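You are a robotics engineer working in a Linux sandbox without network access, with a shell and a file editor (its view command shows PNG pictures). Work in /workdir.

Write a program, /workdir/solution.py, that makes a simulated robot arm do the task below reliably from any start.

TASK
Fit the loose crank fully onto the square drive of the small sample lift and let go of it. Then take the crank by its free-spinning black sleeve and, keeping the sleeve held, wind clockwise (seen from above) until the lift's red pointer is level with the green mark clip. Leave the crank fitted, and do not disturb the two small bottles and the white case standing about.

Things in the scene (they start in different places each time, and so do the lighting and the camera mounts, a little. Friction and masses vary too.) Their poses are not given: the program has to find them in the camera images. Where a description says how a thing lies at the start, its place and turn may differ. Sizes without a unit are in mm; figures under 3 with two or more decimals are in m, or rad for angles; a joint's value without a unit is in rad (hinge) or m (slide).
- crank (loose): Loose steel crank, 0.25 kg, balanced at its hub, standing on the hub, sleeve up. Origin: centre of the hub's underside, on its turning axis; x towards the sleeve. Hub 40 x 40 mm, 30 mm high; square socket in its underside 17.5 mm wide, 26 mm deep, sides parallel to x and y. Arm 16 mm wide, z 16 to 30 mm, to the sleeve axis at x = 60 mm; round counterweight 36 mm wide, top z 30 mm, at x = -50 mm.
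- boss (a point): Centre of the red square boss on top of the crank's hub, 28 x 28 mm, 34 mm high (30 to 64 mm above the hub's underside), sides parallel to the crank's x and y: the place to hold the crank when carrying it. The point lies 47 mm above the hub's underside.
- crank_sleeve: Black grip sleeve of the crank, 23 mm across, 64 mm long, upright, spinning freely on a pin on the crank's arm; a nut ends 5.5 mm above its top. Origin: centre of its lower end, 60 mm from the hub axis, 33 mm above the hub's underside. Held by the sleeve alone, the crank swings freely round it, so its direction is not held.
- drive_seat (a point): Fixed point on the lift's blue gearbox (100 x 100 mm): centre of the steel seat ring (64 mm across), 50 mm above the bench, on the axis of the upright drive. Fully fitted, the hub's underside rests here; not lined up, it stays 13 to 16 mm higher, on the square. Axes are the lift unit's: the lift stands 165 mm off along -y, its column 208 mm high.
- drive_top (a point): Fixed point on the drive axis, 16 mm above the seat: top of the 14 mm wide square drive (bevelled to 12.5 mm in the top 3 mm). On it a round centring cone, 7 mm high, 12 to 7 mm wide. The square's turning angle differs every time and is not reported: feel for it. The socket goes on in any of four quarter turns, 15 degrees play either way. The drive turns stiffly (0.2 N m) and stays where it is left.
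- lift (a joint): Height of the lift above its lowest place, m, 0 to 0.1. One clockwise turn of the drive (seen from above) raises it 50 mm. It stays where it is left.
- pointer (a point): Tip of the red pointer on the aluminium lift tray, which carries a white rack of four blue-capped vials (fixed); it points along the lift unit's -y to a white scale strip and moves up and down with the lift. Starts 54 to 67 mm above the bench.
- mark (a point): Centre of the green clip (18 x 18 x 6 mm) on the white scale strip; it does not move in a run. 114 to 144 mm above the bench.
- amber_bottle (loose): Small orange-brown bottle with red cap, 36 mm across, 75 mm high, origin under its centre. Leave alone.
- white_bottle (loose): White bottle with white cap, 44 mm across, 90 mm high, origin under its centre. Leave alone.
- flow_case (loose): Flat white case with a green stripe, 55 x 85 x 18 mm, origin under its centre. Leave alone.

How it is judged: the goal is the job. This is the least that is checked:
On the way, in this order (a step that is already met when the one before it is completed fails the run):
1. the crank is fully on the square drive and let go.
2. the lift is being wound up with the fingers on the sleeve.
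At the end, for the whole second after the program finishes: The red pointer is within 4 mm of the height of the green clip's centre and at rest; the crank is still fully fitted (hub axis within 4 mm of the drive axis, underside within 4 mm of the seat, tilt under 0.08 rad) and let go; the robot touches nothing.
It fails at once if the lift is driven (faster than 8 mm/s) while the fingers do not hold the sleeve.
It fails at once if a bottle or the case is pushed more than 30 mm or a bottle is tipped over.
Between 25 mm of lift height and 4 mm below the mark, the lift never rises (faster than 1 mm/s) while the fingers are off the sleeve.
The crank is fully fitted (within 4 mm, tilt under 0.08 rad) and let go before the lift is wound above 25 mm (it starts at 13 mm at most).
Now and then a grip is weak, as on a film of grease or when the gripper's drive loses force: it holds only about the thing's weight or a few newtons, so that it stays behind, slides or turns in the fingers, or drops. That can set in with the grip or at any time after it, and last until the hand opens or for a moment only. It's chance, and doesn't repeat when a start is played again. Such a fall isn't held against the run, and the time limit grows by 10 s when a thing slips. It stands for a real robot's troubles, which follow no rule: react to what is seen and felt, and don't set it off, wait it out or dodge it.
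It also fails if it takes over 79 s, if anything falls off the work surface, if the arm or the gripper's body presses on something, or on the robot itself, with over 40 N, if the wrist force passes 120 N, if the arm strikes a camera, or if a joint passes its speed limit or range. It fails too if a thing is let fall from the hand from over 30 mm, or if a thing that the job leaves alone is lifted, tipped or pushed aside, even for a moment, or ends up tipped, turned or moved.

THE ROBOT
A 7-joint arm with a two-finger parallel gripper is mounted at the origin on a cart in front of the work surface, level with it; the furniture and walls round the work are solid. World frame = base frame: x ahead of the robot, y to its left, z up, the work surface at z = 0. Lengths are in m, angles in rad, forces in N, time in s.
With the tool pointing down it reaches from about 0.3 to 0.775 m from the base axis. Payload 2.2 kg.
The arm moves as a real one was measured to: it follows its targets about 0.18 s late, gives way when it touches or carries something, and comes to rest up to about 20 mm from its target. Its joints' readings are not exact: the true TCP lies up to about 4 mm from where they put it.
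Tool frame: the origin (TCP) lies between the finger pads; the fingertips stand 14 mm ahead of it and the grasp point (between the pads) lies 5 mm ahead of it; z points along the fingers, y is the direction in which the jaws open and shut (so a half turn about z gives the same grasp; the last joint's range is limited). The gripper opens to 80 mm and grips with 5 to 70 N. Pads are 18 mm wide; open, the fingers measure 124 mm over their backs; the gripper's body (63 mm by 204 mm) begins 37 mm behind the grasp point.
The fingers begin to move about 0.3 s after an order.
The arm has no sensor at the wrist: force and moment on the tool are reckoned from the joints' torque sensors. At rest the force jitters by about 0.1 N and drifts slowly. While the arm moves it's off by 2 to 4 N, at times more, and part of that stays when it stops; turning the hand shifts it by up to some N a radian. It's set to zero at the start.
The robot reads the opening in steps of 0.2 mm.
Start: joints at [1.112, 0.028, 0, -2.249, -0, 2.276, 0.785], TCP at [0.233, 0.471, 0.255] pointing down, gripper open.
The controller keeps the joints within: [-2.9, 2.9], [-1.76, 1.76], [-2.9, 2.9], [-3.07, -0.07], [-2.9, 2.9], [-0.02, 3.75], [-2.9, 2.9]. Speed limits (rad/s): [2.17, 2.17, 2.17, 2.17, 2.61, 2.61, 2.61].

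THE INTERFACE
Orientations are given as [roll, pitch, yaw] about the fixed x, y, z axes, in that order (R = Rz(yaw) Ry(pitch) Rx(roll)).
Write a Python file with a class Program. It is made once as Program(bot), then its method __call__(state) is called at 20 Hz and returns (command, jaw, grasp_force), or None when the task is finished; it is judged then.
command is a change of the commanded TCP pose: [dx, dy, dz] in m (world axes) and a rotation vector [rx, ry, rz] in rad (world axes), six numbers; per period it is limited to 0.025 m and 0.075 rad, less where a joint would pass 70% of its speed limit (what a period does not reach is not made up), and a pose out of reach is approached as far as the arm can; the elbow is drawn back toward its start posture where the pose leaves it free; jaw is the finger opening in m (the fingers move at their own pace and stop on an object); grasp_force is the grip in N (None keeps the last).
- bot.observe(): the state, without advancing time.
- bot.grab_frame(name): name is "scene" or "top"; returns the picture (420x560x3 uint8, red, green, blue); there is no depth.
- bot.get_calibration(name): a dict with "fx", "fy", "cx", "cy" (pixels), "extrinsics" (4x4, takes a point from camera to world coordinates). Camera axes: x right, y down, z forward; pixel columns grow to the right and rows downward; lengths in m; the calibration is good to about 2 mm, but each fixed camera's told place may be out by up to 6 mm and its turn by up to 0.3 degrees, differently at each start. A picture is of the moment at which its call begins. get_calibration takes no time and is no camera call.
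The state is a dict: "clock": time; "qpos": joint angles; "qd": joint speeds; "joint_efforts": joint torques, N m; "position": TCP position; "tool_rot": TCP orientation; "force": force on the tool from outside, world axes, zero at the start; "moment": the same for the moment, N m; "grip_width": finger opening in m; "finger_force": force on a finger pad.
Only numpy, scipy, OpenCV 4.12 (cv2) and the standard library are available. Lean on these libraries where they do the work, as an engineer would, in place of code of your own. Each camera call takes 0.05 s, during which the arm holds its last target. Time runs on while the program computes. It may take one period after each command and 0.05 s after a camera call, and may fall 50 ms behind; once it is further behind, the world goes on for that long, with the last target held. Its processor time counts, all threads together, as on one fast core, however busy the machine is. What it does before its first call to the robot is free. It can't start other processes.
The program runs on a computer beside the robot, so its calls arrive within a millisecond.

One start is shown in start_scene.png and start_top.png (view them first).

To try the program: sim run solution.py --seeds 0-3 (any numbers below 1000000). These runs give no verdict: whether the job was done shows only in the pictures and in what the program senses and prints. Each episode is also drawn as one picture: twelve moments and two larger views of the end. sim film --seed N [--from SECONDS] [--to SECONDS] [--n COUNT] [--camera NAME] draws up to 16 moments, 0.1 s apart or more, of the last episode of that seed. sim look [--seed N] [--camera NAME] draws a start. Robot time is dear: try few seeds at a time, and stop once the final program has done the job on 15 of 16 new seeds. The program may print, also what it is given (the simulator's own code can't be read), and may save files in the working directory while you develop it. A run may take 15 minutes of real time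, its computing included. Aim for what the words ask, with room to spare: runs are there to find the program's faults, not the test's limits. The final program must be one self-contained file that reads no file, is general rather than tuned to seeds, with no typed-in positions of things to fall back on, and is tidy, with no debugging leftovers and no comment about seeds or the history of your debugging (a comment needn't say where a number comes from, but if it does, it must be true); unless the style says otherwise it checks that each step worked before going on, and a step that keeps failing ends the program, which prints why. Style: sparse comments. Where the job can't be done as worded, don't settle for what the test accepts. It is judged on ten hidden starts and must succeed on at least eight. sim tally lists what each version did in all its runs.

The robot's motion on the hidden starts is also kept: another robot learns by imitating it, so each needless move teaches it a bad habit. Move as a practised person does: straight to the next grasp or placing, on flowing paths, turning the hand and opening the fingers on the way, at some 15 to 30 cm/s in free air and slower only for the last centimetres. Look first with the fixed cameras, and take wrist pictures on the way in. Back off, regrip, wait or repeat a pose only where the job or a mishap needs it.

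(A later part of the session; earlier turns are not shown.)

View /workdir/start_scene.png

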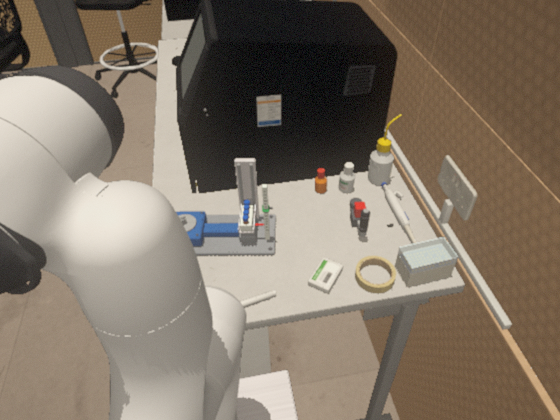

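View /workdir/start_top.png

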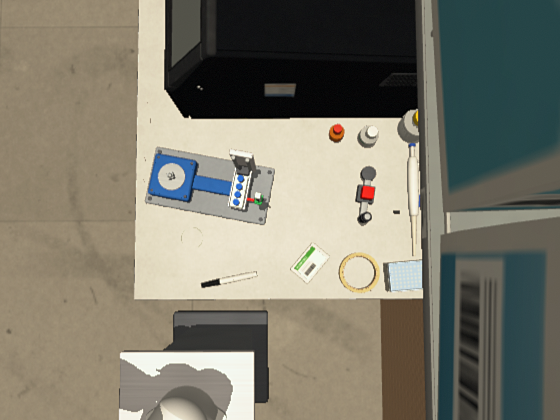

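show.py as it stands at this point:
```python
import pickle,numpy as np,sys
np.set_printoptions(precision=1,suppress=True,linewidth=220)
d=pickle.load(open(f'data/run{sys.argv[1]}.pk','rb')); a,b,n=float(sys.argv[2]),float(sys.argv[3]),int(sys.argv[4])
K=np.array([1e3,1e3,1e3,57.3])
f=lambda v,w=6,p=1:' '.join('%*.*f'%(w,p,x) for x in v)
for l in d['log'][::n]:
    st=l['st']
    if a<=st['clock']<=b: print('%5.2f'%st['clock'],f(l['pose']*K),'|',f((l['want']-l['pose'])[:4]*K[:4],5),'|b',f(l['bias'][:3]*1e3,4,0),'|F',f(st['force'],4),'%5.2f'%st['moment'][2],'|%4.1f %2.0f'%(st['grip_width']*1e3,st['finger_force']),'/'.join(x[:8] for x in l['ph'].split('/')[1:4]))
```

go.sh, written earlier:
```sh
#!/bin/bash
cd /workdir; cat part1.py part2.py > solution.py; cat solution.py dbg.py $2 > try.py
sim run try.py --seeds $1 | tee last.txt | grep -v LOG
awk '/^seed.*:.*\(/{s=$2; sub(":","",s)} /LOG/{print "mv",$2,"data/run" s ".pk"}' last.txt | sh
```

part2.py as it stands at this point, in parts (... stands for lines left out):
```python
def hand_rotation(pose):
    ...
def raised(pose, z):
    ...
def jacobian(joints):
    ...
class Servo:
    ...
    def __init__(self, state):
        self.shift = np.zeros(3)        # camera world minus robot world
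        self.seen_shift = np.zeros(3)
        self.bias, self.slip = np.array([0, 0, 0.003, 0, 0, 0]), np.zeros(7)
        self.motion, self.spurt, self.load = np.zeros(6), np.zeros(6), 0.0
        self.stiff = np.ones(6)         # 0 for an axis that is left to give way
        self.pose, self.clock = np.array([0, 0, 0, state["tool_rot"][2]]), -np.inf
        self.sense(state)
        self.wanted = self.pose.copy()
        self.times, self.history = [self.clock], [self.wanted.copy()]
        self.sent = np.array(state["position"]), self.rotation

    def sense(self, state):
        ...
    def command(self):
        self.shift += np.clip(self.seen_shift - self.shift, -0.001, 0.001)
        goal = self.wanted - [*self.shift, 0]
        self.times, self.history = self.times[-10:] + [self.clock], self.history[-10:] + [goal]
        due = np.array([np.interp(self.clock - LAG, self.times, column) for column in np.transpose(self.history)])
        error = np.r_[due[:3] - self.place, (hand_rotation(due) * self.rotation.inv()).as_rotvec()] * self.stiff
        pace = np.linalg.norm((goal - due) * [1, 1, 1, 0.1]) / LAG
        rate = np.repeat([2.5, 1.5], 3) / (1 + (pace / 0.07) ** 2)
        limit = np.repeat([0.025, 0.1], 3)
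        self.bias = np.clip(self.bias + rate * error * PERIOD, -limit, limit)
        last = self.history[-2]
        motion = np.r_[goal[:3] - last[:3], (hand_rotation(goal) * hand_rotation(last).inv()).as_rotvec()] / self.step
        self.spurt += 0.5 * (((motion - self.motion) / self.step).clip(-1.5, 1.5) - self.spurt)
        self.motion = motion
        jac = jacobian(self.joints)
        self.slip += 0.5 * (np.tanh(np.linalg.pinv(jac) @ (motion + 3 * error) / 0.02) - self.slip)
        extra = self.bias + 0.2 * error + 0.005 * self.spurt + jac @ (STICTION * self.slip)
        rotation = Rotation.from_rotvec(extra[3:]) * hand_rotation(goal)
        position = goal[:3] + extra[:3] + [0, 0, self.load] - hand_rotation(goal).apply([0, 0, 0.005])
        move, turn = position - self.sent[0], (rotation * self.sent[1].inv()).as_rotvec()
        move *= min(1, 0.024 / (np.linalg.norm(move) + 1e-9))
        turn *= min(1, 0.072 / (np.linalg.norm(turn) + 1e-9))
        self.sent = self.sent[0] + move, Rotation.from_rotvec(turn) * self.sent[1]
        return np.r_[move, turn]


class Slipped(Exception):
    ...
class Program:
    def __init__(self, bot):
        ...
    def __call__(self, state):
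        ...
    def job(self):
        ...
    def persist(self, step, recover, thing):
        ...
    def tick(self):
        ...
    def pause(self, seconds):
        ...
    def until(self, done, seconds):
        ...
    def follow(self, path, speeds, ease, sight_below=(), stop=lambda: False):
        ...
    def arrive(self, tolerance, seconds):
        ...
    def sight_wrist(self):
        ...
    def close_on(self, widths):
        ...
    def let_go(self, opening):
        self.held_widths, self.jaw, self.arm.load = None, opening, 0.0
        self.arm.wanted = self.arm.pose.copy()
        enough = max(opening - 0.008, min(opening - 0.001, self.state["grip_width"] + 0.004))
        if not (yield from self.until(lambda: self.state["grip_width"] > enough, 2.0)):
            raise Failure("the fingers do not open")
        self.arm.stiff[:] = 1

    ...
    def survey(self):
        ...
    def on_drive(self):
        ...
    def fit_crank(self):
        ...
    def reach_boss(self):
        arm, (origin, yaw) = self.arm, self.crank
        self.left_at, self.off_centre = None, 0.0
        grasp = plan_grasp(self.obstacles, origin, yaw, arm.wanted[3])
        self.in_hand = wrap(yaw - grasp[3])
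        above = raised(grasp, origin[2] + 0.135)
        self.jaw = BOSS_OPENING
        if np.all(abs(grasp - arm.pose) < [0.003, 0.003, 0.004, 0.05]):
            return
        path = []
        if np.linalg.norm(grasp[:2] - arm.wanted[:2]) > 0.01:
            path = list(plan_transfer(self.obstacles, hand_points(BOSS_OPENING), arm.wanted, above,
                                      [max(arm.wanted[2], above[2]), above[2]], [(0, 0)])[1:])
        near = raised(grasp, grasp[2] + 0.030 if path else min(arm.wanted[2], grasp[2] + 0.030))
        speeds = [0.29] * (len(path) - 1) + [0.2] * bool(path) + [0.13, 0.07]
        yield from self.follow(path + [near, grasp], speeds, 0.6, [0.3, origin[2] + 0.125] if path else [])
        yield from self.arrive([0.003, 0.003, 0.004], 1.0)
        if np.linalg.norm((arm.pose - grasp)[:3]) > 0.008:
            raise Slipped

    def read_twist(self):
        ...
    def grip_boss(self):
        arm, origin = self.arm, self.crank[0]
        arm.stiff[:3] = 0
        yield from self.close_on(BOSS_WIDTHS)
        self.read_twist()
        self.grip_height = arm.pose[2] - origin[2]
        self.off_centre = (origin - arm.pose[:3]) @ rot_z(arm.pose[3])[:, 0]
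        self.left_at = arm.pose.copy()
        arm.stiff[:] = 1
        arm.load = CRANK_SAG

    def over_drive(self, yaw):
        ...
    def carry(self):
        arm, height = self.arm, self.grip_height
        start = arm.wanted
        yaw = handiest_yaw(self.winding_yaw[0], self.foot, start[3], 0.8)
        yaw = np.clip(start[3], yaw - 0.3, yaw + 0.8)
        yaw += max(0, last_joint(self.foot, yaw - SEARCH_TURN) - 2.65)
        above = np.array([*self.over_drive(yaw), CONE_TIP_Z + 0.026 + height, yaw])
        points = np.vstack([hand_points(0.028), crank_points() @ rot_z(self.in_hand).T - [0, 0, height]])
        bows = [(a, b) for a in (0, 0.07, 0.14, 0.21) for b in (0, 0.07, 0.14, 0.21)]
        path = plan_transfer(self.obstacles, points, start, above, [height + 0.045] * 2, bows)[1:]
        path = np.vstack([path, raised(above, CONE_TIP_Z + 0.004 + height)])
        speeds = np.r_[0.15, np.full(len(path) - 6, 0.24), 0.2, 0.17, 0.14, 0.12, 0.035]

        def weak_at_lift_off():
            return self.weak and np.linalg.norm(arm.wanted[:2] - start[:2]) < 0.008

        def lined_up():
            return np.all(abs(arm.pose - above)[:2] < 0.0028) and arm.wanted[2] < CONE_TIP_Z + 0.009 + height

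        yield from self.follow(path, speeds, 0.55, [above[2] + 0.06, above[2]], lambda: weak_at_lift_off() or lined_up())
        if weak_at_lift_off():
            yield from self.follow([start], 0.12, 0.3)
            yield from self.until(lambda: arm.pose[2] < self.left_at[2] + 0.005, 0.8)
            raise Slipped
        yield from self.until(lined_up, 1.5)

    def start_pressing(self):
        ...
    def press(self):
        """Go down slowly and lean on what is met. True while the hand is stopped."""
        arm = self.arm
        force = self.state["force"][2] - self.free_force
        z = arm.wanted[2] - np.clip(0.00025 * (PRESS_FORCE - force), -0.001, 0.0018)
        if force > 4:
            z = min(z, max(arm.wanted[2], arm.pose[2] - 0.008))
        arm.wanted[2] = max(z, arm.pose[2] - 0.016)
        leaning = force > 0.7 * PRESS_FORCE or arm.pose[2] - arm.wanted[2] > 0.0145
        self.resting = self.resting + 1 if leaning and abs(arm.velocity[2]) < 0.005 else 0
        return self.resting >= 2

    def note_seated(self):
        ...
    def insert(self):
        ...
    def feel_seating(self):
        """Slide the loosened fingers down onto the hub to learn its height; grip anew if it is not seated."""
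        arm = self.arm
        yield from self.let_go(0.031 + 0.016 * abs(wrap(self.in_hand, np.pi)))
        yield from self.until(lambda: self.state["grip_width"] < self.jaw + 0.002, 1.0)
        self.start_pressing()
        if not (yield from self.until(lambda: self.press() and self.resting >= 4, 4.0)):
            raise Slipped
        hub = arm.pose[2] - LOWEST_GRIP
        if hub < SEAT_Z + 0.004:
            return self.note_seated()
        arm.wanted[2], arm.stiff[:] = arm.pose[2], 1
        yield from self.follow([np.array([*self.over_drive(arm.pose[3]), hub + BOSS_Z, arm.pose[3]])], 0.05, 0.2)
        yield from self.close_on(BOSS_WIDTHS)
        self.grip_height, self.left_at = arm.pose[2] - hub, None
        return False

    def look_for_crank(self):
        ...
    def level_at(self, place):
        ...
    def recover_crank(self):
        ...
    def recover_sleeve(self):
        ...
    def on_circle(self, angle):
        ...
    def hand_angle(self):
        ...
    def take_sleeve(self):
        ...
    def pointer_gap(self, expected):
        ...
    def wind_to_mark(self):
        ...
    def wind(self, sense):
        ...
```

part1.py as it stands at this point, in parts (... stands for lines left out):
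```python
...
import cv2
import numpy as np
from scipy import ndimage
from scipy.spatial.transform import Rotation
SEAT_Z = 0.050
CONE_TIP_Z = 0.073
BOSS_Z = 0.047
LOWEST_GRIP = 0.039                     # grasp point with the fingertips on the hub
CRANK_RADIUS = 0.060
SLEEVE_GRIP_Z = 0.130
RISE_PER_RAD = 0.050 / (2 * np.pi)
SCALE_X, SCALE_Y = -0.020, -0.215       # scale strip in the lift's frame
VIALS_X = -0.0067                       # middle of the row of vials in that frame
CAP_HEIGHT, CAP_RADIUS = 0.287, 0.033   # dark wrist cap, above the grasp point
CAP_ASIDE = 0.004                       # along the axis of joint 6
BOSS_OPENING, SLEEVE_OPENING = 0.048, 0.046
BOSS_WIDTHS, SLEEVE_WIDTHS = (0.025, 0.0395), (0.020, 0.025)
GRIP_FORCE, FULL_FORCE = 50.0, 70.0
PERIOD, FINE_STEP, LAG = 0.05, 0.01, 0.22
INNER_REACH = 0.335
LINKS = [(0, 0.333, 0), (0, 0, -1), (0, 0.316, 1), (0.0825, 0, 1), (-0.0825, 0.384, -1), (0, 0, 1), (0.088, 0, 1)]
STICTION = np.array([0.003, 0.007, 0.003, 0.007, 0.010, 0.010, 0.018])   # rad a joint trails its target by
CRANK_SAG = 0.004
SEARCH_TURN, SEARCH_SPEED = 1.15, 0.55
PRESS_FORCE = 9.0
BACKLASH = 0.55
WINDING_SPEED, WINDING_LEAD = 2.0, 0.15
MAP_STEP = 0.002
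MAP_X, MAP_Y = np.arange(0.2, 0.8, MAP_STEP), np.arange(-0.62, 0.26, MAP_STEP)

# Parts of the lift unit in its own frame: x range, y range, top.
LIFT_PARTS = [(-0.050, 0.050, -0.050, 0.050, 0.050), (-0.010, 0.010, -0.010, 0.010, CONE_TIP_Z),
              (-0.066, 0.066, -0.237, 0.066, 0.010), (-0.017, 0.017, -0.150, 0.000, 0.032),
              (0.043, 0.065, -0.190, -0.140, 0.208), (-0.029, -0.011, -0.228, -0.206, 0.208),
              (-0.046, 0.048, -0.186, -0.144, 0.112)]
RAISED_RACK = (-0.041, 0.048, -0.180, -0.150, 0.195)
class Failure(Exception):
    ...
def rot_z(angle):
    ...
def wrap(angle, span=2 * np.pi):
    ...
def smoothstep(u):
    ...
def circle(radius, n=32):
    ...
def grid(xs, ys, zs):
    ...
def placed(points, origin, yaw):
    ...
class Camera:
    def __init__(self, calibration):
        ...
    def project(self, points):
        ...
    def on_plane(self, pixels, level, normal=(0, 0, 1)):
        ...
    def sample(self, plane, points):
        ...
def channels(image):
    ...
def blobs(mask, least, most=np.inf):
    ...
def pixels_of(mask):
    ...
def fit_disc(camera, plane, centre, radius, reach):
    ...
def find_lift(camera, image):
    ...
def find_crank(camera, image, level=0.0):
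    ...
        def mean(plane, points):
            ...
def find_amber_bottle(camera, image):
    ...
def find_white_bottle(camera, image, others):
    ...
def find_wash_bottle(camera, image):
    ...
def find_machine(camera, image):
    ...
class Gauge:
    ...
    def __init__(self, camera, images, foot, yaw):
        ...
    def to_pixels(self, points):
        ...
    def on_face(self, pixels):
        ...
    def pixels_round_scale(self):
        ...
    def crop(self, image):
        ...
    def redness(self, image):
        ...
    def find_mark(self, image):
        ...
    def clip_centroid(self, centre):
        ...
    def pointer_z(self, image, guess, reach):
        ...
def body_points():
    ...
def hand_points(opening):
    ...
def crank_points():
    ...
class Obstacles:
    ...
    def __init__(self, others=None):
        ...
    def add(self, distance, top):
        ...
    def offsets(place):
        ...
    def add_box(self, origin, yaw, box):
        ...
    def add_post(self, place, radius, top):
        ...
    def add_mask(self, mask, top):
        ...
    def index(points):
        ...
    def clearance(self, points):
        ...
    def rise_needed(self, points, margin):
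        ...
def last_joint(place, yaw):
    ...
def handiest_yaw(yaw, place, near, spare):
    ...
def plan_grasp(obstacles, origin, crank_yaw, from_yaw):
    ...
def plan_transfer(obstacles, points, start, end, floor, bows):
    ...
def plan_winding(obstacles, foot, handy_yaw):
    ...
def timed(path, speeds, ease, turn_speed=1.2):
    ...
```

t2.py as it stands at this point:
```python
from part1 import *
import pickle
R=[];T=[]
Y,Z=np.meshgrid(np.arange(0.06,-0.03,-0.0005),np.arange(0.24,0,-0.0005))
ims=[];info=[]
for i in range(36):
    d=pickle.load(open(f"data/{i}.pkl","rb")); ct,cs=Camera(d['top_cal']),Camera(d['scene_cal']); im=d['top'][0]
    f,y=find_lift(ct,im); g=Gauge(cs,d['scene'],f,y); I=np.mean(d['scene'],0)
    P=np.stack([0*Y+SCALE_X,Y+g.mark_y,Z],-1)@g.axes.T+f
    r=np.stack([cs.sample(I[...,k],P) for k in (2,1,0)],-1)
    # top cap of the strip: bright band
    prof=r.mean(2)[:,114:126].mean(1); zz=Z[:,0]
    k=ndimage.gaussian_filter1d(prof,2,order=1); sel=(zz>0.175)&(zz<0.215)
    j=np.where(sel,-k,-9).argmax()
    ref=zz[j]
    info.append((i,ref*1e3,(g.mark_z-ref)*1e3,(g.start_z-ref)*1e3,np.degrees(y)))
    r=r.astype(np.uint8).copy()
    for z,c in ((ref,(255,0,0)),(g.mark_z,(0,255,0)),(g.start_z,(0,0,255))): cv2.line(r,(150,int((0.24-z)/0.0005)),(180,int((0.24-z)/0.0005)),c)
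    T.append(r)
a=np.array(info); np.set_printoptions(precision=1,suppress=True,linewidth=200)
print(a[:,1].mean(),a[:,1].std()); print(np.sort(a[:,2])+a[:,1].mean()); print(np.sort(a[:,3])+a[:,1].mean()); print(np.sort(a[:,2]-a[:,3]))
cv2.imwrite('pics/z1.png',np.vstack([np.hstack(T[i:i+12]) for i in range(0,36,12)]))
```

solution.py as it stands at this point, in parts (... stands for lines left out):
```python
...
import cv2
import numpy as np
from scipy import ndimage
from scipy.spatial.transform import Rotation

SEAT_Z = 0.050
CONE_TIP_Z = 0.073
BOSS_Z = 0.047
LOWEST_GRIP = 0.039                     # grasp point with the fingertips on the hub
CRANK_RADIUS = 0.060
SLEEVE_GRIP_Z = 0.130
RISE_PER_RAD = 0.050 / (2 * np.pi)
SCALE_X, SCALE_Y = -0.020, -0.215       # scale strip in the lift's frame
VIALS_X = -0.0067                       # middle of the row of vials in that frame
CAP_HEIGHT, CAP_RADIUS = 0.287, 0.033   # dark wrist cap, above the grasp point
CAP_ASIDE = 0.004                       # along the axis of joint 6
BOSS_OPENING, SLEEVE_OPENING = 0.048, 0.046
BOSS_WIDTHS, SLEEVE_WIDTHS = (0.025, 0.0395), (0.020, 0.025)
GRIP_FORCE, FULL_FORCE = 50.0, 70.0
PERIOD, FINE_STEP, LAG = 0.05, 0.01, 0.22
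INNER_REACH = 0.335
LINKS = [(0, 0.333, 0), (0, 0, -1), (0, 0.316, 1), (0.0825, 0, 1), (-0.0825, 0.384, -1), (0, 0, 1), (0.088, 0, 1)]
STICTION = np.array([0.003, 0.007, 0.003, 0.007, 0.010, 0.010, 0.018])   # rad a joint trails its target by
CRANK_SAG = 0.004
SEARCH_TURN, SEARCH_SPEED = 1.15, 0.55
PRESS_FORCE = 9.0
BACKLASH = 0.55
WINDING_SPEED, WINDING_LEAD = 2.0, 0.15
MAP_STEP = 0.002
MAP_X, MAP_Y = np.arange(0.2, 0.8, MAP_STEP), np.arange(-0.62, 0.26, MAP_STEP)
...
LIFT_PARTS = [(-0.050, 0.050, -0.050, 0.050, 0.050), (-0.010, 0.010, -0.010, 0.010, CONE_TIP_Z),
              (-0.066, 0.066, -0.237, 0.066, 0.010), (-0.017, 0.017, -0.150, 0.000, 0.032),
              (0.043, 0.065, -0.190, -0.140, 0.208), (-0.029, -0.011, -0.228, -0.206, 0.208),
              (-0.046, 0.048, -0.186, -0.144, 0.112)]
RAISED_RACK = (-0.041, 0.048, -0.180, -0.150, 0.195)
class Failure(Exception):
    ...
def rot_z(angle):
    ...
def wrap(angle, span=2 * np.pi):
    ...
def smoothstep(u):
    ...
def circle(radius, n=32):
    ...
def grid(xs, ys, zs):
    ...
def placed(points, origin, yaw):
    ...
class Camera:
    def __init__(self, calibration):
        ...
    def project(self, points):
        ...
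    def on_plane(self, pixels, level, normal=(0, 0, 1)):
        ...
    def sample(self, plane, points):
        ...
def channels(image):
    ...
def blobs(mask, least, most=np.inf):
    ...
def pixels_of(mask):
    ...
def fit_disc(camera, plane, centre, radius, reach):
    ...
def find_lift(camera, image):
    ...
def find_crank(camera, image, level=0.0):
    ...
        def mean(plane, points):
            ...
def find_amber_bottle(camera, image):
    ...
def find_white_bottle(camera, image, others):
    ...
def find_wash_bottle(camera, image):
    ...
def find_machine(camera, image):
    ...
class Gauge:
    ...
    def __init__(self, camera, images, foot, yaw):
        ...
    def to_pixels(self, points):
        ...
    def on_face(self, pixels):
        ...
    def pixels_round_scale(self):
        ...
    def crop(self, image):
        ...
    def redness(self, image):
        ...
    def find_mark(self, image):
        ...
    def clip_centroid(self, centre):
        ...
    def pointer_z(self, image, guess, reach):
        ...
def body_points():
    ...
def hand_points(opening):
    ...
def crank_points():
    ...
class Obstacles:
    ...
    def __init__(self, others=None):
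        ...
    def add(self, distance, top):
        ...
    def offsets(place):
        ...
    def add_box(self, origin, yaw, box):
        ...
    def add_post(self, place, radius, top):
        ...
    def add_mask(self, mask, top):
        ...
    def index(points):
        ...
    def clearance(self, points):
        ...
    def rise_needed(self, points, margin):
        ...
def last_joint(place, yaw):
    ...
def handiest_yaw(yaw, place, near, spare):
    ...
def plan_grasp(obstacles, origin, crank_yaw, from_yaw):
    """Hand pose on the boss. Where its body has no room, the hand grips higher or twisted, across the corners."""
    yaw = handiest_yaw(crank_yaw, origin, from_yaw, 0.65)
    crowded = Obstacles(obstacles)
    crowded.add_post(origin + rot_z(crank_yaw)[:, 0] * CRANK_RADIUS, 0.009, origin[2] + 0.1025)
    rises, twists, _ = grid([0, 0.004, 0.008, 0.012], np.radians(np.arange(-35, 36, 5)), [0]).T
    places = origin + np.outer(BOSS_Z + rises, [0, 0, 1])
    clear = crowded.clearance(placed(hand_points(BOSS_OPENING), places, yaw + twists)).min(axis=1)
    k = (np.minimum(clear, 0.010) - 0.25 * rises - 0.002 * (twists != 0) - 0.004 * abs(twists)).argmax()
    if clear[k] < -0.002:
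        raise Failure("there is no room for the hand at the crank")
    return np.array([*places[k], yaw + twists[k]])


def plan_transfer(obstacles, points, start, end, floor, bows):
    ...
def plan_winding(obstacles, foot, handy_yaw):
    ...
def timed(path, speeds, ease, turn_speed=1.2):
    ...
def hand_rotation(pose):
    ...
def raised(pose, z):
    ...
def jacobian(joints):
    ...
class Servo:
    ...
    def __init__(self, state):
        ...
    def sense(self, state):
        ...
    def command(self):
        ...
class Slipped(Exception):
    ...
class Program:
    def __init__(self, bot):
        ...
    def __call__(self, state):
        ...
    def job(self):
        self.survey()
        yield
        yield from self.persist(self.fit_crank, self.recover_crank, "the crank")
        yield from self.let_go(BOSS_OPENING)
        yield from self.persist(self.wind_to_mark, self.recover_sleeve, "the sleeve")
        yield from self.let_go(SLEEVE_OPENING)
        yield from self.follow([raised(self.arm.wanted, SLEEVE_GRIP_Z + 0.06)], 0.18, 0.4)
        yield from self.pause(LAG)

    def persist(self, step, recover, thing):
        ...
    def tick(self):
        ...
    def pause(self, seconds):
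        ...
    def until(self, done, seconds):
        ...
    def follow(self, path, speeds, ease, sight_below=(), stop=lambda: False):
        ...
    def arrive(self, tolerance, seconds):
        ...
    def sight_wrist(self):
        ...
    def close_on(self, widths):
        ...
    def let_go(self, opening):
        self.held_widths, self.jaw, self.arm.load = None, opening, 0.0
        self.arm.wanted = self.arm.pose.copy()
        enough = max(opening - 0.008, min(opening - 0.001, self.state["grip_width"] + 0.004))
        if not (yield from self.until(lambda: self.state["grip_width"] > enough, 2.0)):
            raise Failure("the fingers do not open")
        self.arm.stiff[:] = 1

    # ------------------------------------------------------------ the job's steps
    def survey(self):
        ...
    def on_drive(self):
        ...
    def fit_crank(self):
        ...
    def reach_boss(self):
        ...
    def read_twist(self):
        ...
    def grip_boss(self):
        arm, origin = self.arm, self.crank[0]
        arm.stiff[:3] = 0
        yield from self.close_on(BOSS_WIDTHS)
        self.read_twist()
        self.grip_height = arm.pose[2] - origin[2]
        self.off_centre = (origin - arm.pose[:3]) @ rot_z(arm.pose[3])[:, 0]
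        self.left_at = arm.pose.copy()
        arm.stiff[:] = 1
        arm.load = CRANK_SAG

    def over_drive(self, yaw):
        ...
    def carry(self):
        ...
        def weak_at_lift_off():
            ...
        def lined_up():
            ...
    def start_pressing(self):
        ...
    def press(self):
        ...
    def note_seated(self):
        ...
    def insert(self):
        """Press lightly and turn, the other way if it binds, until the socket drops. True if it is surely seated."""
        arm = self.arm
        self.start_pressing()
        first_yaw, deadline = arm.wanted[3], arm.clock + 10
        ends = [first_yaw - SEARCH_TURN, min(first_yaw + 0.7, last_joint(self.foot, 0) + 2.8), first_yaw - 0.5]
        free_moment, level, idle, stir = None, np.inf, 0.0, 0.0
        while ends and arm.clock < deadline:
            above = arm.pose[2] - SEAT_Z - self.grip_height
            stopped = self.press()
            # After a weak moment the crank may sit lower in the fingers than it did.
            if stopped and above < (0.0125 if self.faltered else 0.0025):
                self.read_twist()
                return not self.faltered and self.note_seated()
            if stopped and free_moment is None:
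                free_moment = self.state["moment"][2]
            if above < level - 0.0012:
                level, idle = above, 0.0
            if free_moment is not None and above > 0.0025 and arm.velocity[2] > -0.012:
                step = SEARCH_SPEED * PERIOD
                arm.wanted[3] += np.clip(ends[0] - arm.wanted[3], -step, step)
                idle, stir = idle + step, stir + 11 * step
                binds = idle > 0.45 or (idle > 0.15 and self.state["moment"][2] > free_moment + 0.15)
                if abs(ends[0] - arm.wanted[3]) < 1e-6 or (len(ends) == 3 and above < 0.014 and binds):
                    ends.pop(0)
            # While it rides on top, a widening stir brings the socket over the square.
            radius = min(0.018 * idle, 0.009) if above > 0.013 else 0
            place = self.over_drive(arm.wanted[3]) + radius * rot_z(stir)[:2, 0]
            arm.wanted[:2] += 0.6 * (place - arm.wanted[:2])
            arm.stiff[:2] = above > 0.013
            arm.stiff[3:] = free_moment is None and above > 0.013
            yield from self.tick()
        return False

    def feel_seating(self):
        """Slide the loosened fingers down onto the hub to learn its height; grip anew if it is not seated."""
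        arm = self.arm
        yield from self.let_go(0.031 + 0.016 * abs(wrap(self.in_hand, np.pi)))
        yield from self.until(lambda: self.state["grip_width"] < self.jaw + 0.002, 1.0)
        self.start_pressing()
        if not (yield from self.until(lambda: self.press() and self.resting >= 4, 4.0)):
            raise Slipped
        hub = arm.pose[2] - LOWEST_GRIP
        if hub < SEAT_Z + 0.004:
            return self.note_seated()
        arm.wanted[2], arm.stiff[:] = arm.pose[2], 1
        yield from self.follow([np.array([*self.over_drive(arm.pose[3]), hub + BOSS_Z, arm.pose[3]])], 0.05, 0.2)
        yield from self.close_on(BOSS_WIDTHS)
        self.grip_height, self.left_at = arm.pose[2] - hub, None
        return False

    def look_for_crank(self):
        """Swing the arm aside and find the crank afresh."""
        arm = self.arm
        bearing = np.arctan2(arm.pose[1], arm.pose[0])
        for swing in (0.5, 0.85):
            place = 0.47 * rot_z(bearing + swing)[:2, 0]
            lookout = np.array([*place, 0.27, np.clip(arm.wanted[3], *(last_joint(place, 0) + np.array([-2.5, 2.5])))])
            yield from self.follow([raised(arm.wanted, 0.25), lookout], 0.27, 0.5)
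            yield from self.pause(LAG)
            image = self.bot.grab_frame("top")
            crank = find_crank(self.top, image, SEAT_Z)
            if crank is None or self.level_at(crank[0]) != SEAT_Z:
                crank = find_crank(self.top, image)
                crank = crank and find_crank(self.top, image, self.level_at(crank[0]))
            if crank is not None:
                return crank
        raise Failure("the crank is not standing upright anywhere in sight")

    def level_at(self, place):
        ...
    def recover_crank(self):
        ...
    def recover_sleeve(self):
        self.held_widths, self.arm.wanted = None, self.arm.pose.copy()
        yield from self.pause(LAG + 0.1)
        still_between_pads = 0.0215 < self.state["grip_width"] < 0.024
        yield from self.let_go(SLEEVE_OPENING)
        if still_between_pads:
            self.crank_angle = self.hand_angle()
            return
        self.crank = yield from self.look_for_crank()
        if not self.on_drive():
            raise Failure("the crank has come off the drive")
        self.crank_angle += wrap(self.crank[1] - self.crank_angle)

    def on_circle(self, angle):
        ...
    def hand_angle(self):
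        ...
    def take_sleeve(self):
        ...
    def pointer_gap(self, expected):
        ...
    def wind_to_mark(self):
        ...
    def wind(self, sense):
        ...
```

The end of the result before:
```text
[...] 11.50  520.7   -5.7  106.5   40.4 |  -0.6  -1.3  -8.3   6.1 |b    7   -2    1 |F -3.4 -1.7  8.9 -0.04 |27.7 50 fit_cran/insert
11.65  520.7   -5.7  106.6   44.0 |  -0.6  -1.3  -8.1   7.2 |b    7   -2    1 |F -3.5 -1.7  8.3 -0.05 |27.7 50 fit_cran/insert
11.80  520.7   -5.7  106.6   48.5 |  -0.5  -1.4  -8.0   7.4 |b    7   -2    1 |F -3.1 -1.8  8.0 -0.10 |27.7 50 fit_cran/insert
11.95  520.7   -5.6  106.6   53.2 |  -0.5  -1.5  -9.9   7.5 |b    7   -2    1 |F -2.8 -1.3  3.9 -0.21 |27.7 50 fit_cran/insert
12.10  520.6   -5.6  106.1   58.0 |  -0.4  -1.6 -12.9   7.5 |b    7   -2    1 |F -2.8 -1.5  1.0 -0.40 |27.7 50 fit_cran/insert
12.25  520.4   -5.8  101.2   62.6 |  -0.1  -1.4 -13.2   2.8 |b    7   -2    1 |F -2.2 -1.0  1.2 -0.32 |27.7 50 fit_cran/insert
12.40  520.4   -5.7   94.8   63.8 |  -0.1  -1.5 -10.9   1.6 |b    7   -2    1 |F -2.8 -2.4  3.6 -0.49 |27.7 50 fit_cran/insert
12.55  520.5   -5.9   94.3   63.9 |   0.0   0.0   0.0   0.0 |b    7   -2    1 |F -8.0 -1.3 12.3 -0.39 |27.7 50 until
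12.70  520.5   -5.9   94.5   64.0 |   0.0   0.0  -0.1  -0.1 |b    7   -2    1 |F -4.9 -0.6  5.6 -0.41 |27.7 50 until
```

```bash
cd /workdir; python3 - <<'E'
import pickle,numpy as np,glob
from solution import *
np.set_printoptions(precision=2,suppress=True,linewidth=250)
for n in [3,6,10,8,14,26,25,7]:
    d=pickle.load(open(f'data/run{n}.pk','rb')); I=d['info']; L=[l for l in d['log'] if 'insert' in l['ph']]
    y=np.array([l['want'][3] for l in L]); k=np.flatnonzero(np.diff(y)<-1e-3)[0]
    F0=np.mean([l['st']['force'] for l in L[2:8]],0)
    def tilt(l): return np.degrees(Rotation.from_euler('xyz',l['st']['tool_rot']).apply([0,0,1])[:2])
    print(n,'free tilt',tilt(L[6]))
    for l in L[k:k+13:6]:
        print('   ',(l['want']-l['pose'])[:3]*1e3,l['st']['force']-F0,tilt(l), (l['pose']-L[6]['pose'])[:2]*1e3)
J=jacobian(L[k]['st']['qpos'])
for K in ([300]*4+[125,75,25],[300]*7):
    C=J@np.diag(1/np.array(K))@J.T; print(C[:,[0,1,2]].T*1e3)
E
```

```text
3 free tilt [-0.67  0.26]
    [ -1.37  -1.01 -14.87] [-4.11  1.53  7.22] [-0.05  0.21] [2.05 1.25]
    [ -1.45  -0.86 -16.  ] [-4.69  2.11  8.04] [-0.02  0.08] [2.18 1.17]
    [ -1.4   -1.16 -15.64] [-3.84  1.36 10.61] [-0.01 -0.34] [2.19 1.53]
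6 free tilt [-0.55  0.25]
    [-0.45 -0.85 -9.87] [-3.26  0.37  6.37] [-0.05  0.06] [1.57 1.09]
    [ -0.56  -0.81 -11.75] [-4.55  0.54  8.33] [-0.05 -0.17] [1.59 1.14]
    [-0.67 -1.04 -9.3 ] [-3.74 -0.79 10.59] [-0.05 -0.46] [1.64 1.42]
10 free tilt [-0.69  0.16]
    [ -0.94   0.44 -11.92] [-2.2   0.63  5.81] [-0.04  0.22] [ 2.32 -0.42]
    [ -2.46   2.95 -13.71] [-1.98  0.31  7.9 ] [0.27 0.18] [ 3.44 -0.38]
    [ -8.25  -1.4  -15.91] [-3.13 -0.96  8.27] [ 0.6  -0.13] [ 4.28 -0.28]
8 free tilt [-0.6   0.29]
    [ -0.01  -0.04 -12.24] [-3.47  1.89  6.08] [-0.28  0.19] [0.79 0.59]
    [ -0.01  -0.1  -13.23] [-3.34  2.08  8.39] [-0.27 -0.01] [0.8  0.71]
    [ -0.06  -0.26 -14.58] [-4.84  2.11  8.28] [-0.27 -0.46] [0.89 1.19]
14 free tilt [-0.07 -0.05]
    [ -0.37   0.67 -13.  ] [-3.04 -0.57  8.28] [ 0.18 -0.08] [0.88 1.07]
    [ -0.4    0.86 -13.  ] [-0.69  1.23  7.64] [ 0.19 -0.27] [0.91 0.87]
    [ -0.28   0.62 -13.  ] [-1.7   0.59  6.07] [ 0.16 -0.3 ] [0.79 1.11]
26 free tilt [-0.39  0.07]
    [ -2.05   1.52 -13.  ] [-3.39 -0.6   7.33] [0.05 0.01] [ 1.18 -2.39]
    [ -3.46   1.85 -13.  ] [-2.44  0.14  7.05] [ 0.45 -0.17] [ 2.59 -2.72]
    [ -4.02   2.34 -13.  ] [-1.06  1.07  6.8 ] [ 0.62 -0.53] [ 3.15 -3.21]
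25 free tilt [-0.27  0.11]
    [  0.05  -0.02 -14.76] [-2.29  0.66  5.74] [0.05 0.05] [ 1.25 -0.02]
    [ -1.47   1.39 -16.  ] [-3.58  1.05  8.9 ] [ 0.24 -0.2 ] [1.98 0.38]
    [ -3.37  -2.91 -16.  ] [-3.49  1.51  5.45] [ 0.42 -0.41] [2.63 0.67]
7 free tilt [-0.49  0.2 ]
    [ -2.1  -0.9 -16. ] [-3.47  2.44  9.84] [-0.1  0.1] [1.26 0.8 ]
    [ -3.21   1.13 -16.  ] [-5.74  3.03 14.51] [ 0.11 -0.04] [1.58 0.59]
    [ -4.78  -2.14 -16.  ] [-5.9   2.08 16.13] [ 0.23 -0.34] [ 1.89 -0.15]
[[ 1.63 -0.01  1.17 -0.21 -5.23  0.11]
 [-0.01  1.65 -0.07  0.42  0.2   3.14]
 [ 1.17 -0.07  1.25 -0.26 -3.88  0.01]]
[[ 1.18  0.    0.99 -0.16 -3.13  0.11]
 [ 0.    1.65 -0.06  0.38  0.16  3.22]
 [ 0.99 -0.06  1.17 -0.24 -3.    0.01]]
```

```bash
cd /workdir; python3 - <<'E'
s=open('part2.py').read()
def rep(a,b):
    global s
    assert s.count(a)==1,a
    s=s.replace(a,b)
rep("""        self.stiff = np.ones(6) """,'''        self.lean = 0.0                 # how far the target lies below what the hand rests on
        self.stiff = np.ones(6) ''')
rep("""        rotation = Rotation.from_rotvec(extra[3:])""","""        # The joints give way slantwise, so leaning straight down would also push the hand outward.
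        extra -= 0.6 * self.lean * (jac @ jac[2]) / (jac[2] @ jac[2]) * [1, 1, 0, 1, 1, 0]
        rotation = Rotation.from_rotvec(extra[3:])""")
rep("self.held_widths, self.jaw, self.arm.load = None, opening, 0.0","self.held_widths, self.jaw, self.arm.load, self.arm.lean = None, opening, 0.0, 0.0")
rep("""        arm.wanted[2] = max(z, arm.pose[2] - 0.016)
        leaning = force > 0.7 * PRESS_FORCE or arm.pose[2] - arm.wanted[2] > 0.0145
""","""        arm.wanted[2] = max(z, arm.pose[2] - 0.019)
        arm.lean += 0.6 * (max(0, arm.pose[2] - arm.wanted[2] + LAG * arm.velocity[2]) - arm.lean)
        leaning = force > 0.7 * PRESS_FORCE or arm.lean > 0.016
""")
rep("arm.wanted[2], arm.stiff[:] = arm.pose[2], 1","arm.wanted[2], arm.stiff[:], arm.lean = arm.pose[2], 1, 0.0")
open('part2.py','w').write(s)
s=open('part1.py').read()
rep("PRESS_FORCE = 9.0","PRESS_FORCE = 8.0")
open('part1.py','w').write(s)
E
cat > ins.py <<'E'
import pickle,numpy as np,sys
for n in sys.argv[1:]:
    d=pickle.load(open(f'data/run{n}.pk','rb')); I=d['info']; L=[l for l in d['log'] if 'insert' in l['ph'] or 'feel' in l['ph']]
    S=L[8::4]+[L[-1]]; F0=np.mean([l['st']['force'] for l in L[2:6]],0)
    print(n,'%.1f s'%(L[-1]['st']['clock']-L[0]['st']['clock']),'feel' if any('feel' in l['ph'] for l in L) else '','off',np.round(I.get('off',np.zeros(3))[:2]*1e3,1),'inhand %.1f'%(I['off_centre']*1e3))
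    for name,f in (('yaw',lambda l:np.degrees(l['pose'][3]-L[0]['pose'][3])),('abv',lambda l:1e3*(l['pose'][2]-I['grip_height']-.05)),('x',lambda l:1e3*(l['pose'][0]-I['foot'][0])),('y',lambda l:1e3*(l['pose'][1]-I['foot'][1])),('Fx',lambda l:l['st']['force'][0]-F0[0]),('Fz',lambda l:l['st']['force'][2]-F0[2])):
        print('  %3s'%name,' '.join('%5.1f'%f(l) for l in S[:36]))
E
./go.sh 10,26,25,7 f_off.py | grep -v drawn; python3 ins.py 10 26 25 7
```

```text
seed 10: ran (15.1 s)
  peaks (forces smoothed over 0.04 s; joint_speed as a share of its limit): {'wrist_N': 9.38, 'joint_speed': 0.37}
  printed:
    off [-1.09833696  3.32319965  0.        ]
    gap [] 0
seed 26: ran (14.0 s)
  peaks (forces smoothed over 0.04 s; joint_speed as a share of its limit): {'wrist_N': 10.95, 'joint_speed': 0.37}
  printed:
    off [ 1.91108429 -2.93219318  0.        ]
    gap [] 0
seed 25: ran (13.25 s)
  peaks (forces smoothed over 0.04 s; joint_speed as a share of its limit): {'wrist_N': 12.14, 'joint_speed': 0.34}
  printed:
    off [3.18138012 1.45904781 0.        ]
    gap [] 0
seed 7: ran (12.7 s)
  peaks (forces smoothed over 0.04 s; joint_speed as a share of its limit): {'wrist_N': 6.83, 'joint_speed': 0.41}
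  printed:
    off [3.44954668 0.59213822 0.        ]
    gap [] 0
4 run
10 3.3 s  off [-1.1  3.3] inhand 0.8
  yaw  -0.1  -0.1  -0.9  -6.0 -12.1 -18.4 -24.6 -26.5 -31.2 -37.4 -43.7 -49.9 -56.2 -62.4 -64.2 -64.2
  abv  22.6  22.7  22.7  22.6  22.7  22.5  16.6  15.5  15.6  15.6  15.6  15.4  15.5   9.3   1.8   0.1
    x  -0.9   0.2   0.2   0.6   0.8   0.8  -1.8  -0.4  -0.4  -0.4  -0.1   0.0   0.1  -2.1  -0.4   0.1
    y  -0.7  -0.6  -0.7  -0.3  -0.0  -0.7  -5.7  -4.3  -3.5  -1.9  -1.5  -1.8  -2.6  -5.4  -4.1  -3.9
   Fx  -0.7  -1.3  -0.4   0.7  -0.6  -0.2   1.4   1.0   1.3   2.7   2.3   3.1   2.4   5.2   2.7   0.9
   Fz   3.7   4.8   4.9   7.3   5.5   5.9   0.6   6.1   6.5   5.3   6.1   9.5   5.8   1.8   2.0   8.1
26 2.8 s  off [ 1.9 -2.9] inhand 0.5
  yaw   0.1   0.1   0.0   0.1  -2.8  -8.6 -14.8 -21.1 -27.3 -33.6 -39.8 -41.0 -41.1 -41.1
  abv  24.2  16.8  15.6  15.5  15.3  15.2  15.3  15.2  15.2  15.4   8.1   0.4   0.3   0.3
    x  -2.2  -1.6   0.2   0.2   0.1   0.1   0.0   0.0  -0.3  -0.0  -2.8  -1.0  -0.7  -0.7
    y   0.5   0.7  -0.3  -0.2  -0.5  -0.3  -0.2  -1.8  -2.5   0.1   4.8   0.8   1.6   1.6
   Fx   0.9   0.6  -1.0  -1.1  -1.6  -1.0  -1.8  -2.9  -2.8   0.0   1.7  -4.4  -3.5  -3.5
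   Fz   0.0  -0.5   3.7   6.0   8.6  10.4   7.9   9.5   8.3   2.2  -0.2   3.9   4.8   5.3
25 2.0 s  off [3.2 1.5] inhand 0.7
  yaw   0.1   0.1   0.1   0.1  -2.8  -8.6 -14.9 -20.2 -21.1
  abv  23.6  16.0  15.3  15.3  15.3  15.1  14.8   4.4  -0.1
    x  -1.8  -1.2   0.3   0.4   0.5   0.4   0.2  -3.4  -1.0
    y  -0.3  -0.6  -1.1  -1.0  -1.2  -1.3  -1.9  -2.9  -1.0
   Fx  -0.4   0.2  -1.8  -1.5  -0.7  -1.0  -0.9   0.6  -3.6
   Fz  -0.2  -0.9   4.1   6.1   5.5   5.2   6.3   1.0   6.5
7 2.2 s  off [3.4 0.6] inhand 0.9
  yaw   0.0   0.1   0.1   0.1  -1.6  -7.2 -13.3 -19.5 -21.2 -21.2 -21.2
  abv  23.0  15.4  14.8  14.6  14.6  14.1  13.3   7.7  -2.9  -3.7  -3.7
    x  -1.3  -0.6  -0.2  -0.2  -0.3  -0.4  -0.6  -3.0  -2.5  -2.2  -2.2
    y  -1.1  -0.5   0.4   0.4   0.1  -0.1  -0.3  -0.9  -0.7  -0.1  -0.1
   Fx   0.2  -1.6  -2.1  -2.0  -2.4  -0.2  -0.7   1.4  -4.7  -4.6  -4.6
   Fz  -0.7   5.2   4.1   6.5   7.4   7.0   6.9  -0.3   6.6   6.8   6.8
```

```bash
cd /workdir; python3 show.py 7 9.0 11.6 1 | cut -c1-150
```

```text
 9.00  479.1  -19.6  115.0   67.8 |   0.7   0.1  -7.4   0.0 |b    8   -2    2 |F  0.0 -0.1 -2.4  0.01 |27.7 50 fit_cran/insert
 9.05  479.3  -19.4  113.0   67.8 |   0.5  -0.2  -7.2   0.0 |b    8   -2    2 |F  0.1  0.2 -2.6 -0.01 |27.7 50 fit_cran/insert
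 9.10  479.4  -19.2  111.2   67.8 |   0.4  -0.3  -7.2   0.0 |b    8   -2    2 |F  0.1  0.5 -2.9 -0.02 |27.7 50 fit_cran/insert
 9.15  479.5  -19.2  109.4   67.8 |   0.3  -0.3  -6.2   0.0 |b    8   -2    2 |F -1.5  1.0  3.3  0.00 |27.7 50 fit_cran/insert
 9.20  479.9  -19.0  108.8   67.8 |  -0.1  -0.5  -6.3   0.0 |b    8   -2    2 |F -2.7  1.7  3.9  0.01 |27.7 50 fit_cran/insert
 9.25  479.9  -18.6  108.8   67.8 |  -0.1  -0.9  -7.4   0.0 |b    8   -2    2 |F -2.3  1.1  1.9  0.02 |27.7 50 fit_cran/insert
 9.30  480.0  -18.4  108.8   67.8 |  -0.2  -1.1  -8.7  -0.0 |b    8   -2    2 |F -2.2  0.7  1.4  0.05 |27.7 50 fit_cran/insert
 9.35  479.9  -18.3  108.7   67.9 |  -0.1  -1.2  -9.8  -0.0 |b    8   -2    2 |F -2.0  0.7  2.2  0.04 |27.7 50 fit_cran/insert
 9.40  479.9  -18.4  108.7   67.9 |  -0.1  -1.2 -10.6  -0.0 |b    8   -2    2 |F -2.0  1.1  3.2  0.03 |27.7 50 fit_cran/insert
 9.45  479.9  -18.4  108.6   67.9 |  -0.1  -1.2 -11.2  -0.1 |b    8   -3    2 |F -2.0  1.2  3.8  0.05 |27.7 50 fit_cran/insert
 9.50  479.9  -18.4  108.6   67.9 |  -0.1  -1.2 -11.8  -0.1 |b    8   -3    2 |F -1.9  1.2  4.3  0.04 |27.7 50 fit_cran/insert
 9.55  479.9  -18.4  108.6   67.9 |   0.2  -1.1 -12.3  -1.6 |b    8   -3    2 |F -1.9  1.4  4.6  0.04 |27.7 50 fit_cran/insert
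 9.60  479.9  -18.4  108.6   67.9 |   0.5  -0.8 -12.7  -3.2 |b    8   -3    2 |F -1.8  1.6  4.9  0.04 |27.7 50 fit_cran/insert
 9.65  479.9  -18.4  108.6   67.8 |   0.7  -0.2 -13.0  -4.7 |b    8   -3    2 |F -1.8  1.8  5.2  0.08 |27.7 50 fit_cran/insert
 9.70  479.9  -18.5  108.6   67.2 |   0.6   0.5 -13.3  -5.7 |b    8   -3    2 |F -1.7  1.1  5.4  0.08 |27.7 50 fit_cran/insert
 9.75  479.9  -18.6  108.5   66.2 |   0.2   1.2 -13.6  -6.2 |b    8   -3    2 |F -2.3  0.7  5.4  0.10 |27.7 50 fit_cran/insert
 9.80  479.8  -18.7  108.5   64.9 |  -0.4   1.8 -14.0  -6.5 |b    8   -3    2 |F -1.9  0.5  4.9  0.07 |27.7 50 fit_cran/insert
 9.85  479.8  -18.8  108.4   63.5 |  -1.3   2.2 -14.3  -6.7 |b    8   -3    2 |F -1.1 -0.4  5.0  0.06 |27.7 50 fit_cran/insert
 9.90  479.7  -18.8  108.3   62.0 |  -2.4   2.1 -14.6  -6.8 |b    8   -3    2 |F -0.7 -0.2  4.7  0.04 |27.7 50 fit_cran/insert
 9.95  479.8  -18.8  108.1   60.5 |  -1.3   0.6 -14.8  -6.9 |b    8   -3    2 |F -0.1  0.1  5.1  0.01 |27.7 50 fit_cran/insert
10.00  479.7  -18.7  107.9   59.0 |  -1.2  -0.2 -15.0  -6.9 |b    8   -3    2 |F  0.1  0.5  5.1 -0.01 |27.7 50 fit_cran/insert
10.05  479.7  -18.7  107.7   57.5 |  -1.4  -0.7 -15.0  -7.0 |b    8   -3    2 |F  0.2  0.8  5.5 -0.03 |27.7 50 fit_cran/insert
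10.10  479.6  -18.8  107.5   55.9 |  -1.6  -1.1 -14.9  -7.0 |b    8   -3    2 |F -0.7  1.4  6.2  0.01 |27.7 50 fit_cran/insert
10.15  479.5  -19.0  107.3   54.4 |  -1.6  -1.6 -15.2  -7.1 |b    8   -3    2 |F -0.6  1.5  4.9 -0.01 |27.7 50 fit_cran/insert
10.20  479.3  -19.0  107.0   52.8 |  -1.3  -2.4 -15.6  -7.1 |b    8   -3    2 |F -0.8  1.0  3.6  0.00 |27.7 50 fit_cran/insert
10.25  478.5  -19.1  106.1   51.3 |   0.4  -1.1 -16.5  -5.5 |b    8   -3    2 |F  0.5  1.5 -1.3 -0.03 |27.7 50 fit_cran/insert
10.30  477.6  -19.3  104.2   49.7 |   1.7  -0.4 -16.4  -4.0 |b    8   -3    2 |F  1.3  1.2 -1.5 -0.06 |27.7 50 fit_cran/insert
10.35  477.1  -19.6  101.7   48.3 |   2.3   0.1 -15.7  -2.5 |b    8   -3    2 |F  1.5  0.0 -2.2 -0.11 |27.7 50 fit_cran/insert
10.40  477.2  -19.7   98.8   47.4 |   2.3   0.3 -14.6  -1.6 |b    8   -3    2 |F  0.1 -0.4 -2.1 -0.01 |27.7 50 fit_cran/insert
10.45  477.3  -19.5   95.8   46.9 |   2.2   0.2 -13.4  -1.1 |b    8   -3    2 |F -0.3  0.8 -2.1 -0.00 |27.7 50 fit_cran/insert
10.50  477.5  -19.6   92.8   46.6 |   2.1   0.2 -10.9  -0.9 |b    8   -3    2 |F -3.6  1.7  4.6 -0.02 |27.7 50 fit_cran/insert
10.55  477.6  -19.4   91.0   46.5 |   1.9   0.1  -9.6  -0.8 |b    8   -3    2 |F -4.6  2.3  4.7 -0.03 |27.7 50 fit_cran/insert
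10.60  477.9  -19.1   90.3   46.5 |   1.7  -0.2  -9.2  -0.8 |b    8   -3    2 |F -5.3  2.2  5.5 -0.03 |27.7 50 fit_cran/insert
10.65  478.0  -18.9   90.3   46.5 |   1.6  -0.4 -10.0  -0.8 |b    8   -3    2 |F -4.0  1.6  3.0 -0.03 |27.7 50 fit_cran/insert
10.70  478.0  -18.9   90.2   46.5 |   1.5  -0.5 -10.7  -0.8 |b    8   -3    2 |F -4.2  1.7  3.9 -0.04 |27.7 50 fit_cran/insert
10.75  478.0  -18.9   90.2   46.5 |   1.5  -0.5 -11.1  -0.8 |b    8   -3    2 |F -4.5  1.7  4.9 -0.03 |27.7 50 fit_cran/insert
10.80  477.9  -18.9   90.2   46.5 |   0.0   0.0   0.0   0.0 |b    8   -3    2 |F -4.6  1.6  5.7 -0.03 |27.7 50 until
10.85  477.9  -18.9   90.2   46.5 |   0.0  -0.0   0.0  -0.0 |b    8   -3    2 |F -4.2  1.7  5.7 -0.04 |27.7 50 until
10.90  477.9  -18.8   90.2   46.5 |   0.0  -0.0   0.0  -0.0 |b    8   -3    2 |F -4.0  1.5  5.6 -0.04 |27.7 50 until
10.95  477.9  -18.8   90.2   46.5 |   0.0  -0.1  -0.0  -0.0 |b    8   -3    2 |F -3.0  1.1  3.3 -0.05 |27.7 50 until
11.00  477.9  -18.8   90.2   46.5 |   0.0  -0.1  -0.0  -0.0 |b    8   -3    2 |F -2.9  1.2  3.0 -0.04 |27.7 50 until
11.05  477.9  -18.8   90.2   46.5 |   0.0  -0.1  -0.0  -0.0 |b    8   -3    2 |F -2.9  1.2  3.0 -0.04 |27.7 50 until
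11.10  477.9  -18.8   90.2   46.5 |   0.0  -0.1  -0.0  -0.0 |b    8   -3    2 |F -2.9  1.2  3.0 -0.05 |27.7 50 until
11.15  478.1  -18.8   90.3   46.5 |  -0.2  -0.0  -0.1  -0.0 |b    8   -3    2 |F -0.4  0.3  0.6  0.01 |30.0  0 until
11.20  478.7  -19.0   90.6   46.5 |  -0.8   0.1  -0.4   0.0 |b    8   -3    2 |F  0.1  0.4  0.6 -0.01 |33.8  0 until
11.25  479.2  -19.1   90.7   46.5 |  -1.2   0.3  -0.5   0.0 |b    8   -3    2 |F -0.1  0.3  0.3  0.02 |38.6  0 until
11.30  479.4  -19.3   90.9   46.5 |  -1.5   0.4  -0.6   0.0 |b    7   -3    2 |F -0.0  0.3  0.3  0.00 |43.4  0 wind_to_/take_sle/follow
```

```bash
cd /workdir; python3 - <<'E'
s=open('part2.py').read()
def rep(a,b):
    global s
    assert s.count(a)==1,a
    s=s.replace(a,b)
rep("hub + BOSS_Z, arm","hub + BOSS_GRIP_Z, arm")
rep("""                level, idle = above, 0.0
""","""                level, idle = above, 0.0
            if above < 0.0105 and idle > 1.2:
                break
""")
rep("""        yield from self.let_go(SLEEVE_OPENING)
        if still_between_pads:""","""        if self.state["grip_width"] > 0.005:
            yield from self.let_go(SLEEVE_OPENING)
        if still_between_pads:""")
rep("""        bearing = np.arctan2(arm.pose[1], arm.pose[0])
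""","""        arm.stiff[:] = 1
        bearing = np.arctan2(arm.pose[1], arm.pose[0])
""")
open('part2.py','w').write(s)
s=open('part1.py').read()
rep("""BOSS_Z = 0.047
LOWEST_GRIP = 0.039                     # grasp point with the fingertips on the hub
""","""BOSS_Z = 0.047
LOWEST_GRIP = 0.039                     # grasp point with the fingertips on the hub
BOSS_GRIP_Z = 0.044                     # low, so that the crank cannot slide far up the fingers
""")
rep("grid([0, 0.004, 0.008, 0.012], np.radians","grid([0, 0.003, 0.007, 0.011, 0.015], np.radians")
rep("np.outer(BOSS_Z + rises","np.outer(BOSS_GRIP_Z + rises")
open('part1.py','w').write(s)
E
cat part1.py part2.py > solution.py
cat > t4.py <<'E'
import pickle,time,numpy as np
from solution import *
class Bot:
    def __init__(s,d): s.d=d
    def get_calibration(s,n): return s.d[n+'_cal']
    def grab_frame(s,n): return s.d[n][0]
    def observe(s): return dict(clock=0,qpos=np.array([1.112,.028,0,-2.249,0,2.276,.785]),position=np.array([.233,.471,.255]),tool_rot=np.array([np.pi,0,1.112]))
for i in range(36):
    d=pickle.load(open(f"data/{i}.pkl","rb")); p=Program(Bot(d)); p.survey()
    o,y=p.crank; g=plan_grasp(p.obstacles,o,y,1.11)
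    cl=p.obstacles.clearance(placed(hand_points(BOSS_OPENING),g[:3],g[3])).min()
    yaws=np.arange(0,np.pi,.1)
    spin=p.obstacles.clearance(placed(hand_points(.03),p.foot+[0,0,.094],yaws)).min()
    print(i,'crank',np.round(o[:2]*1e3),'yaw %4.0f'%np.degrees(y),'z %.0f tw %3.0f clear %3.0f | spin clear %3.0f'%(g[2]*1e3,np.degrees(wrap(g[3]-y,np.pi)),cl*1e3,spin*1e3),'gap %.1f'%((p.gauge.mark_z-p.gauge.start_z)*1e3))
E
python3 t4.py
```

```text
0 crank [ 444. -392.] yaw   84 z 44 tw   0 clear  45 | spin clear  12 gap 69.4
1 crank [ 541. -425.] yaw  177 z 44 tw   0 clear  38 | spin clear  12 gap 65.8
2 crank [ 483. -350.] yaw   46 z 44 tw   0 clear  50 | spin clear  12 gap 71.8
3 crank [ 451. -312.] yaw  149 z 44 tw   0 clear  45 | spin clear  12 gap 79.8
4 crank [ 528. -279.] yaw   19 z 44 tw   0 clear   9 | spin clear  12 gap 61.0
5 crank [ 436. -302.] yaw -167 z 44 tw   0 clear  50 | spin clear  12 gap 67.5
6 crank [ 511. -366.] yaw -141 z 44 tw   0 clear  42 | spin clear  12 gap 64.8
7 crank [ 479. -363.] yaw -126 z 44 tw   0 clear  65 | spin clear  12 gap 65.5
8 crank [ 479. -356.] yaw   -8 z 44 tw   0 clear  34 | spin clear  12 gap 58.2
9 crank [ 548. -295.] yaw  104 z 44 tw   0 clear  26 | spin clear  12 gap 50.6
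10 crank [ 473. -330.] yaw  155 z 44 tw   0 clear  56 | spin clear  12 gap 55.4
11 crank [ 565. -346.] yaw   46 z 47 tw  15 clear   9 | spin clear  12 gap 84.1
12 crank [ 560. -301.] yaw  132 z 44 tw   0 clear  55 | spin clear  12 gap 59.0
13 crank [ 481. -391.] yaw   35 z 44 tw   0 clear  79 | spin clear  12 gap 61.6
14 crank [ 592. -256.] yaw   31 z 44 tw  30 clear  12 | spin clear  12 gap 65.9
15 crank [ 495. -359.] yaw  159 z 44 tw   0 clear  40 | spin clear  12 gap 55.2
16 crank [ 602. -383.] yaw  115 z 59 tw  10 clear   6 | spin clear  12 gap 50.7
17 crank [ 564. -343.] yaw -100 z 55 tw   0 clear  12 | spin clear  12 gap 58.4
18 crank [ 467. -386.] yaw  119 z 44 tw   0 clear 100 | spin clear  12 gap 66.3
19 crank [ 571. -401.] yaw  115 z 44 tw   0 clear  12 | spin clear  12 gap 73.9
20 crank [ 427. -257.] yaw  -27 z 44 tw   0 clear  50 | spin clear  12 gap 54.4
21 crank [ 535. -407.] yaw   53 z 44 tw   0 clear  22 | spin clear  12 gap 79.6
22 crank [ 553. -339.] yaw   19 z 44 tw   0 clear  15 | spin clear  12 gap 83.6
23 crank [ 497. -381.] yaw  141 z 44 tw   0 clear  22 | spin clear  12 gap 72.7
24 crank [ 524. -288.] yaw  125 z 44 tw   0 clear  14 | spin clear  12 gap 68.3
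25 crank [ 587. -297.] yaw -107 z 55 tw -10 clear  11 | spin clear  12 gap 64.6
26 crank [ 469. -279.] yaw  -10 z 44 tw -10 clear  14 | spin clear  12 gap 78.2
27 crank [ 568. -279.] yaw  154 z 47 tw   0 clear   9 | spin clear  12 gap 69.6
28 crank [ 535. -395.] yaw  115 z 47 tw   0 clear   9 | spin clear  12 gap 67.5
29 crank [ 526. -352.] yaw  -98 z 44 tw   0 clear  15 | spin clear  12 gap 55.2
30 crank [ 587. -295.] yaw   35 z 47 tw   0 clear   9 | spin clear  12 gap 72.9
31 crank [ 526. -304.] yaw  -55 z 44 tw   0 clear  38 | spin clear  12 gap 51.1
32 crank [ 457. -252.] yaw  -18 z 44 tw -35 clear  14 | spin clear  12 gap 78.0
33 crank [ 604. -294.] yaw   26 z 47 tw   0 clear   9 | spin clear  12 gap 61.3
34 crank [ 481. -351.] yaw  -20 z 44 tw  10 clear  11 | spin clear  12 gap 50.6
35 crank [ 618. -244.] yaw  148 z 55 tw   0 clear  12 | spin clear  12 gap 57.2
```

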